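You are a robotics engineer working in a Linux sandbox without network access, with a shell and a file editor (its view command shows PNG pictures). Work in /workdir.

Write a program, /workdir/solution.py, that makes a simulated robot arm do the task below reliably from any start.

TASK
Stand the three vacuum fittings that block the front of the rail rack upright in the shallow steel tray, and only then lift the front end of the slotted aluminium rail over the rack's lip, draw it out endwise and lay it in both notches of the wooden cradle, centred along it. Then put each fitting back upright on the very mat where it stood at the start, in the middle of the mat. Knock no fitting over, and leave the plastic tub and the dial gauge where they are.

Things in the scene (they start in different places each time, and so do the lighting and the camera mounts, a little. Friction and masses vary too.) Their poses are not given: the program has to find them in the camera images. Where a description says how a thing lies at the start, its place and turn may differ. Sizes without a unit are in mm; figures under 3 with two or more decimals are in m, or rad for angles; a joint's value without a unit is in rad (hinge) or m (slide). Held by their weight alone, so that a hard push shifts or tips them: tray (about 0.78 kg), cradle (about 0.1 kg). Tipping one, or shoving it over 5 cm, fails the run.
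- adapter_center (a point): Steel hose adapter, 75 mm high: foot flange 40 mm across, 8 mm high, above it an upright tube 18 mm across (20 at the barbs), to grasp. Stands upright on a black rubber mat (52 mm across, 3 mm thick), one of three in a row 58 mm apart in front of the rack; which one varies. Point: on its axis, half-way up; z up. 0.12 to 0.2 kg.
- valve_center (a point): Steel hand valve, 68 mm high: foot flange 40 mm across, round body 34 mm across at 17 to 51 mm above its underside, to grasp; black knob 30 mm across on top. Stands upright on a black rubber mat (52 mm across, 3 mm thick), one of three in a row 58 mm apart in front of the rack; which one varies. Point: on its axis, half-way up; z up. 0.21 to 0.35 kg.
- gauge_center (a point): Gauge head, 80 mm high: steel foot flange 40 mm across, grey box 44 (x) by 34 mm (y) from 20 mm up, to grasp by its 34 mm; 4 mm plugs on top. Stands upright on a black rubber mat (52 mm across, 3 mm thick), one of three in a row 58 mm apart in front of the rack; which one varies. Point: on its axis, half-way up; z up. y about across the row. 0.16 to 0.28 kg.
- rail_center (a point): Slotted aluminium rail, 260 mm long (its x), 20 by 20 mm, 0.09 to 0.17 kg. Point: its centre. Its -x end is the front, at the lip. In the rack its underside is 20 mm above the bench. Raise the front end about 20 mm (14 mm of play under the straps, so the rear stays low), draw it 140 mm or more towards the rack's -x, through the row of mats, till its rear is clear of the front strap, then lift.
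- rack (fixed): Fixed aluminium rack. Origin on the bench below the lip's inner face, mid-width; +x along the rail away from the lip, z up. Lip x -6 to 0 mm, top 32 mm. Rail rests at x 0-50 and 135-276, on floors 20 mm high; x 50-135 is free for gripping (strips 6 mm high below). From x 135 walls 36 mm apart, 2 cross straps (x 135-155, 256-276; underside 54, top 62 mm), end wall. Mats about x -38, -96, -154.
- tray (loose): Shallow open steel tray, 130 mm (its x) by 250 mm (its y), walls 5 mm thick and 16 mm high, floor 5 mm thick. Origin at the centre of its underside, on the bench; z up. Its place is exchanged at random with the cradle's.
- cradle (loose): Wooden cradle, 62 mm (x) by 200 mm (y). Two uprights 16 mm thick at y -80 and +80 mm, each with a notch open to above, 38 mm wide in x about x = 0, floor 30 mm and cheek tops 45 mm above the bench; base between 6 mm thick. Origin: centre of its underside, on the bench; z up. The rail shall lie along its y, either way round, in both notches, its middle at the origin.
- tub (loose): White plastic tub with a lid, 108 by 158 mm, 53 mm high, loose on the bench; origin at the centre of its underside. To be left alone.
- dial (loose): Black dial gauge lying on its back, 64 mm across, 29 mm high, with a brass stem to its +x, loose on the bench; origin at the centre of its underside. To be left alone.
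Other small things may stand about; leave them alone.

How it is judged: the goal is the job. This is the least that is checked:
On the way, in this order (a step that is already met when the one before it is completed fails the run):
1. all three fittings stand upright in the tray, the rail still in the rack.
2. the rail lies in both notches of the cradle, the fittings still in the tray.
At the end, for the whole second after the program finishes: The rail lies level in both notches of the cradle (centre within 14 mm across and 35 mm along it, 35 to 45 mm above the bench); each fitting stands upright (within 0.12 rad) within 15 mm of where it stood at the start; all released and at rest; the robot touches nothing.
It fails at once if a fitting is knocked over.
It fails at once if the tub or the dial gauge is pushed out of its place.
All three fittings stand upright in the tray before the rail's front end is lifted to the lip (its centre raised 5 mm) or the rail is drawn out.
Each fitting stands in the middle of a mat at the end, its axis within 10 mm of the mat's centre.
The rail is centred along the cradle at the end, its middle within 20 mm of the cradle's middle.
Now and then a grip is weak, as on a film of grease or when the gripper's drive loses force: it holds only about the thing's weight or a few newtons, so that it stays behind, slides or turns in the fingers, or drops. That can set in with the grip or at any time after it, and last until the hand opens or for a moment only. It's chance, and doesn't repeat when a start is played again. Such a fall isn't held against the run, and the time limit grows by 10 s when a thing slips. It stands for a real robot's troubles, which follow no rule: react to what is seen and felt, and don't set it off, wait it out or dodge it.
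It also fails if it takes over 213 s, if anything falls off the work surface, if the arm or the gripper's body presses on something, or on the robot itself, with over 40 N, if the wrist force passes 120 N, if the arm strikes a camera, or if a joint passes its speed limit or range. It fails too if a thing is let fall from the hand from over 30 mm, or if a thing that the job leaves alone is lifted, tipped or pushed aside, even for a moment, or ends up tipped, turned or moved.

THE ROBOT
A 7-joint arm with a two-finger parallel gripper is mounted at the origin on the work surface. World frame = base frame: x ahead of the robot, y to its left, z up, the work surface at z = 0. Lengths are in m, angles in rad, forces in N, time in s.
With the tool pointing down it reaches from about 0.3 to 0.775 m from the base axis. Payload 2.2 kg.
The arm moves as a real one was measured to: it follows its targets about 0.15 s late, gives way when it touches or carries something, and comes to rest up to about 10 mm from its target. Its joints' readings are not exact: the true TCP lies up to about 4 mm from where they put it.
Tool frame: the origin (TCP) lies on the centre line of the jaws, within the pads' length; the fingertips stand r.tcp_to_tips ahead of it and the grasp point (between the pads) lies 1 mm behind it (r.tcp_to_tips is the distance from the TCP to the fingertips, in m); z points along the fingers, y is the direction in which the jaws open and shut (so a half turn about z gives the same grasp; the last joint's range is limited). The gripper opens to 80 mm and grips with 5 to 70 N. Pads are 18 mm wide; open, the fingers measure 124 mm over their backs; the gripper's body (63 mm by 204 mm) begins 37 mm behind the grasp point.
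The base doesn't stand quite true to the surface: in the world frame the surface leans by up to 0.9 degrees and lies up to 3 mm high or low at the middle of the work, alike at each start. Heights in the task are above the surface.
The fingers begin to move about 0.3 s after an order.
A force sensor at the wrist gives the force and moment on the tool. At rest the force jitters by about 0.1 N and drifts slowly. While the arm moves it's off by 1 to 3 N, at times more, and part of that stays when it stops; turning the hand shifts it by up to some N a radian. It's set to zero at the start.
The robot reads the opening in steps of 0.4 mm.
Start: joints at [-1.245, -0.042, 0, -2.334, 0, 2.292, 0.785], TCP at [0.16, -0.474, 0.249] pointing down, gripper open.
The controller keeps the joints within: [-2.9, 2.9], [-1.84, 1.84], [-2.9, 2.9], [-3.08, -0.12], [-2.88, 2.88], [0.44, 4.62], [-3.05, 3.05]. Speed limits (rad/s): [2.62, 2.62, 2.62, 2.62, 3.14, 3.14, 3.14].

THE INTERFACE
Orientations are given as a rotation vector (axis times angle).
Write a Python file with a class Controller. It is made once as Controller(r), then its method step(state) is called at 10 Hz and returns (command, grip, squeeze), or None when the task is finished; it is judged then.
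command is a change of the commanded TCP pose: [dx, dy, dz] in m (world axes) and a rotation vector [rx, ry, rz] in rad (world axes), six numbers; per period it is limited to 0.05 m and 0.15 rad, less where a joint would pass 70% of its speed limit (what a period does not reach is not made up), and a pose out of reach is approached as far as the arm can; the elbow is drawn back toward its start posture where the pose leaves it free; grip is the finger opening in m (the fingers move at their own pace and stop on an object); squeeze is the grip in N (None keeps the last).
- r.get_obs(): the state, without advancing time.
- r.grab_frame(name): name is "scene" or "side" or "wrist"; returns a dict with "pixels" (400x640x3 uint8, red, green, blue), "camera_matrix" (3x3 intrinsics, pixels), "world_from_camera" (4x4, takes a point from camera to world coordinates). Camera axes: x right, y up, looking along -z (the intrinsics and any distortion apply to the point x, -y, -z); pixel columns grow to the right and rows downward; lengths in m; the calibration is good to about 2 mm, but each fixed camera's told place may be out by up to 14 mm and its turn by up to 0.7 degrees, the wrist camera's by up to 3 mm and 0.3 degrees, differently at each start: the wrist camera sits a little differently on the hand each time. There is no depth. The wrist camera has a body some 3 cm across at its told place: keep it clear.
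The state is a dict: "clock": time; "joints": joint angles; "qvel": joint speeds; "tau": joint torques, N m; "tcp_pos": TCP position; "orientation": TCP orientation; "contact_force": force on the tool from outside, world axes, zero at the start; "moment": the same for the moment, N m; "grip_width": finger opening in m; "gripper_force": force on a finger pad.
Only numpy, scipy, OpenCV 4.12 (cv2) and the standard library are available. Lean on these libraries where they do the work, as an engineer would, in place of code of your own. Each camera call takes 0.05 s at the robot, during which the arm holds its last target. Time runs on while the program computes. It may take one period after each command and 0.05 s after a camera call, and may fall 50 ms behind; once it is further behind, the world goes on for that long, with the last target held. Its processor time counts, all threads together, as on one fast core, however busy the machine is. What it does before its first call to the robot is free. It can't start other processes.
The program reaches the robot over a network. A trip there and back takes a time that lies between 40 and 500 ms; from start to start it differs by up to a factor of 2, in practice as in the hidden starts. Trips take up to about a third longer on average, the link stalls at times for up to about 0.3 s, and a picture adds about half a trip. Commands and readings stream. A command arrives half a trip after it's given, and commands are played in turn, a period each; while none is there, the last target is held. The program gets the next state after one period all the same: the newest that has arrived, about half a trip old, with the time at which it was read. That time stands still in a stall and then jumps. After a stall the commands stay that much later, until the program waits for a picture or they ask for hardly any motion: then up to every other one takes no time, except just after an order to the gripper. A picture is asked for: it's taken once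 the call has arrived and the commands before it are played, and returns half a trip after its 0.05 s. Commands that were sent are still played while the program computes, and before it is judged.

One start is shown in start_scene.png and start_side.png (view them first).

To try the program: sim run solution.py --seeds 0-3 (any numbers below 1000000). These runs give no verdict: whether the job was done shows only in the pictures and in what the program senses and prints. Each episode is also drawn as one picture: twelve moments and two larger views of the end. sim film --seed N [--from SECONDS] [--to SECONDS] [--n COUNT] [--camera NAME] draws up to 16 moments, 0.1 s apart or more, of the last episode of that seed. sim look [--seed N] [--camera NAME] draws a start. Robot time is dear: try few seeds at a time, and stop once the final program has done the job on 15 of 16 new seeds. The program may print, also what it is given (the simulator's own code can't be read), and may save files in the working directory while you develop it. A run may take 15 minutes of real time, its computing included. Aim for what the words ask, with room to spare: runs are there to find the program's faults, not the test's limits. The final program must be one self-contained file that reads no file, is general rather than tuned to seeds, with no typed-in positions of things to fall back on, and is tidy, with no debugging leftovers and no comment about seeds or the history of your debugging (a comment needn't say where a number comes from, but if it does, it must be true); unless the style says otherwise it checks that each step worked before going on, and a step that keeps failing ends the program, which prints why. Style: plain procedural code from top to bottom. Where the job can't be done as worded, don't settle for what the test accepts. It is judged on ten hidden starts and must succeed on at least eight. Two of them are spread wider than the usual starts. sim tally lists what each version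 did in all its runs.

View /workdir/start_scene.png

View /workdir/start_side.png

```bash
cd /workdir; ls -la; sim --help; sim run --help; sim look --help; sim film --help; nproc; python3 -V
```

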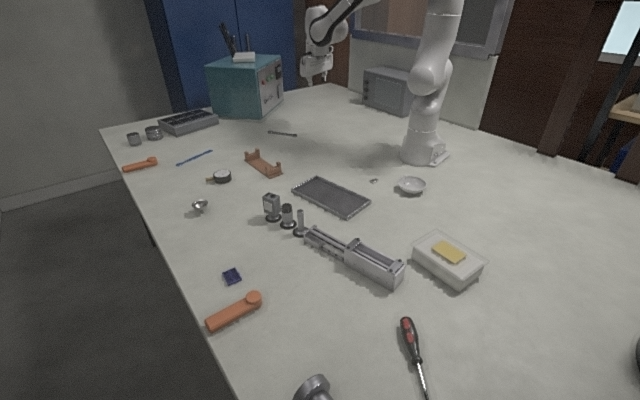

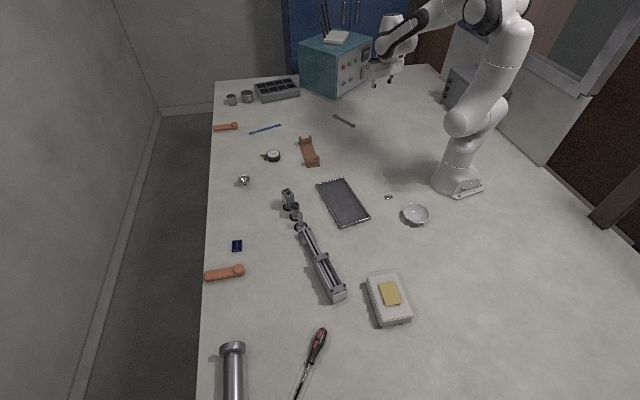

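```text
total 680
drwxr-xr-x  3 agent agent   4096 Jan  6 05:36 .
drwxr-xr-x 23 root  root    4096 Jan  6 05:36 ..
drwxr-xr-x  2 agent agent   4096 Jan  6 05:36 pics
-rw-r--r--  1 agent agent 340337 Jan  1  1970 start_scene.png
-rw-r--r--  1 agent agent 339912 Jan  1  1970 start_side.png
usage: sim [-h] {run,look,film,tally} ...

positional arguments:
  {run,look,film,tally}

options:
  -h, --help            show this help message and exit
usage: sim run [-h] [--seeds SEEDS] [--film] program

positional arguments:
  program

options:
  -h, --help     show this help message and exit
  --seeds SEEDS
  --film
usage: sim look [-h] [--seed SEED] [--camera CAMERA]

options:
  -h, --help       show this help message and exit
  --seed SEED
  --camera CAMERA
usage: sim film [-h] [--seed SEED] [--from START] [--to STOP] [--n N]
                [--camera CAMERA]

options:
  -h, --help       show this help message and exit
  --seed SEED
  --from START
  --to STOP
  --n N
  --camera CAMERA
4
Python 3.13.15
```

```bash
cd /workdir; for s in 0 1 2 3 4 5; do sim look --seed $s --camera side; done; sim look --seed 0 --camera wrist; ls pics; sim tally; python3 -c "import cv2,scipy,numpy;print(cv2.__version__,scipy.__version__,numpy.__version__)"; pip list 2>/dev/null
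```

```text
picture: /workdir/pics/look_1.png
picture: /workdir/pics/look_2.png
picture: /workdir/pics/look_3.png
picture: /workdir/pics/look_4.png
picture: /workdir/pics/look_5.png
picture: /workdir/pics/look_6.png
picture: /workdir/pics/look_7.png
look_1.png
look_2.png
look_3.png
look_4.png
look_5.png
look_6.png
look_7.png
no runs yet
4.12.0 1.16.1 2.3.5
```

```bash
cd /workdir; python3 -c "
import cv2,numpy as np
im=[cv2.imread(f'pics/look_{i}.png') for i in range(1,7)]
print(im[0].shape)
cv2.imwrite('m.png',np.vstack([np.hstack(im[i:i+2]) for i in (0,2,4)]))"
```

View /workdir/m.png

View /workdir/pics/look_7.png

```text
(400, 640, 3)
```

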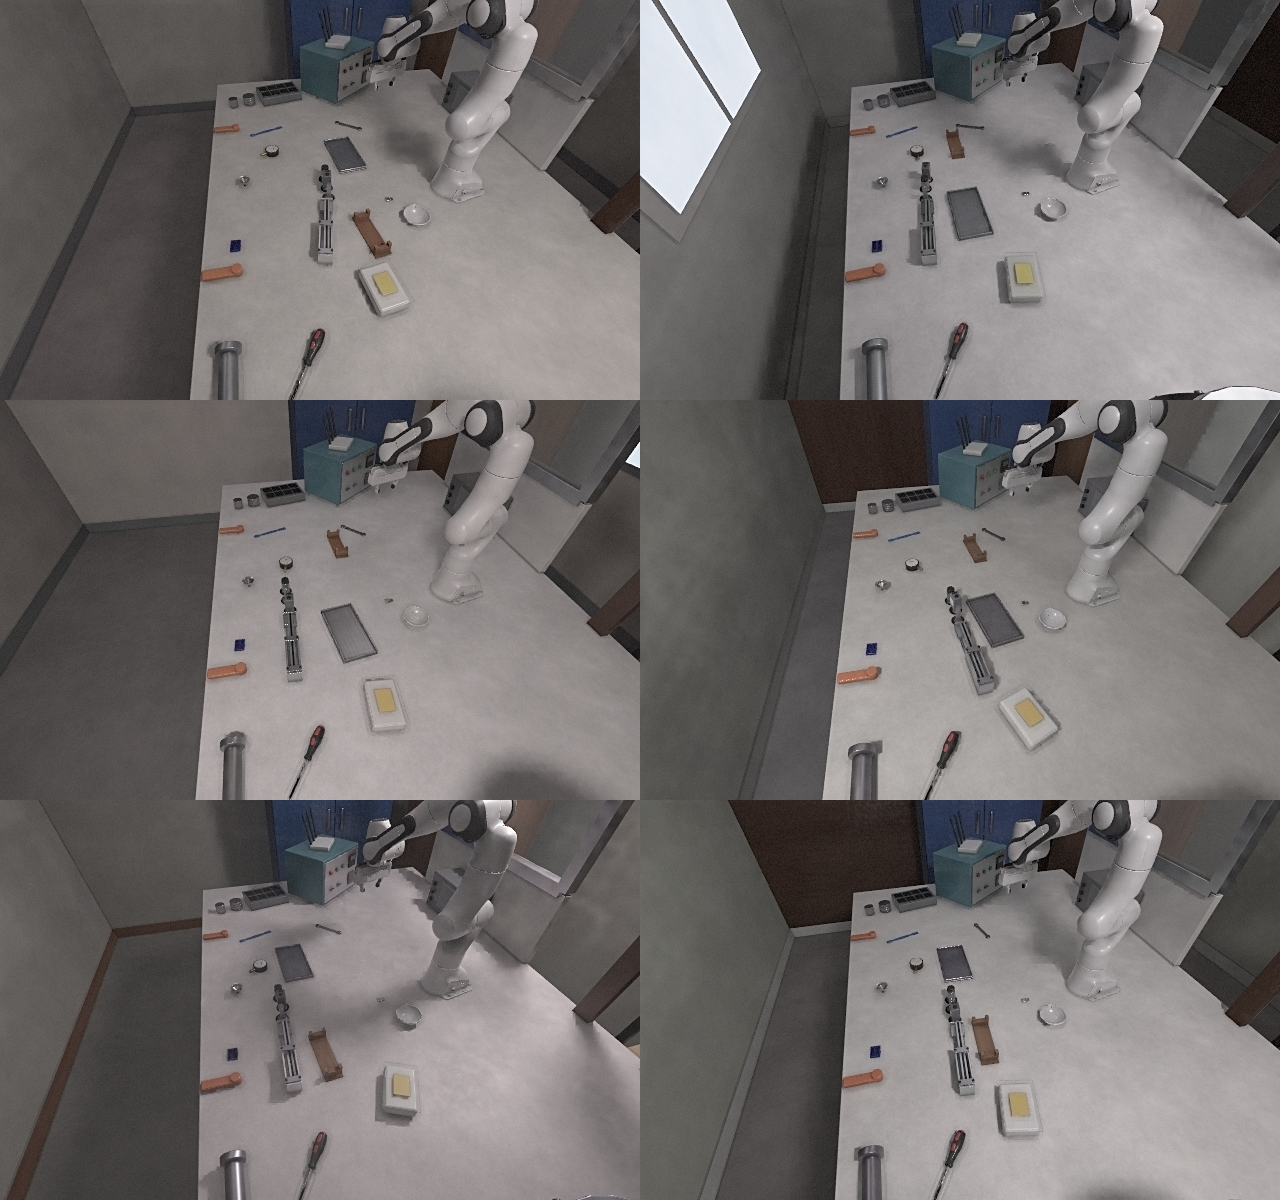

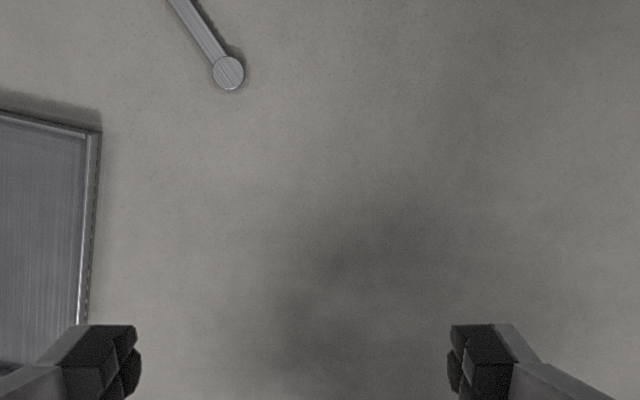

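```bash
cd /workdir; mkdir -p d; cat > probe0.py <<'E'
import numpy as np, pickle, time
np.set_printoptions(precision=4,suppress=True)
class Controller:
    def __init__(s,r):
        s.r=r
        o=r.get_obs(); print(o, r.tcp_to_tips, [a for a in dir(r) if a[0]!='_'])
        F={}
        for n in ('scene','side','wrist'):
            f=r.grab_frame(n); F[n]=f
            print(n,{k:v for k,v in f.items() if k!='pixels'}, r.get_obs()['clock'])
        pickle.dump((o,F),open('d/p0.pkl','wb'))
    def step(s,st):
        print(st['clock'])
        return None
E
sim run probe0.py --seeds 0; ls d
```

```text
seed 0: ran (2.02 s)
  peaks (forces smoothed over 0.04 s; joint_speed as a share of its limit): {'wrist_N': 0.06, 'joint_speed': 0.0}
  printed:
    {'clock': 0.0, 'joints': array([-1.2451, -0.0426,  0.0001, -2.3373,  0.    ,  2.2922,  0.7854]), 'qvel': array([-0.0033, -0.0012, -0.0026, -0.0002,  0.0015,  0.0054,  0.0008]), 'tau': array([  0.0181, -26.6536,  -0.0144,  21.5138,   0.4789,   2.4883,
             0.04  ]), 'tcp_pos': array([ 0.1596, -0.4725,  0.2483]), 'orientation': array([-2.5511,  1.8309,  0.0031]), 'contact_force': array([0., 0., 0.]), 'moment': array([-0.0016, -0.001 , -0.0024]), 'gripper_force': 0.0, 'grip_width': 0.080514} 0.008 ['Unreachable', 'get_obs', 'grab_frame', 'tcp_to_tips']
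    scene {'camera_matrix': array([[325.0394,   0.    , 323.3574],
           [  0.    , 325.0394, 199.2675],
           [  0.    ,   0.    ,   1.    ]]), 'world_from_camera': array([[-0.8244, -0.3068,  0.4756,  1.0255],
           [ 0.5653, -0.4863,  0.6663,  0.723 ],
           [ 0.0269,  0.8182,  0.5744,  0.638 ],
           [ 0.    ,  0.    ,  0.    ,  1.    ]])} 0.1667
    side {'camera_matrix': array([[300.0136,   0.    , 319.4975],
           [  0.    , 300.0136, 199.5309],
           [  0.    ,   0.    ,   1.    ]]), 'world_from_camera': array([[-0.9802, -0.1205,  0.1574,  0.7376],
           [ 0.1959, -0.7104,  0.6759,  0.8006],
           [ 0.0304,  0.6934,  0.7199,  0.8713],
           [ 0.    ,  0.    ,  0.    ,  1.    ]])} 0.4
    wrist {'camera_matrix': array([[418.0009,   0.    , 318.7252],
           [  0.    , 418.0009, 202.7138],
           [  0.    ,   0.    ,   1.    ]]), 'world_from_camera': array([[-0.9475,  0.3031,  0.1015,  0.1735],
           [-0.3196, -0.8977, -0.3033, -0.5394],
           [-0.0008, -0.3199,  0.9475,  0.3322],
           [ 0.    ,  0.    ,  0.    ,  1.    ]])} 0.6417
    0.6417
1 run
p0.pkl
```

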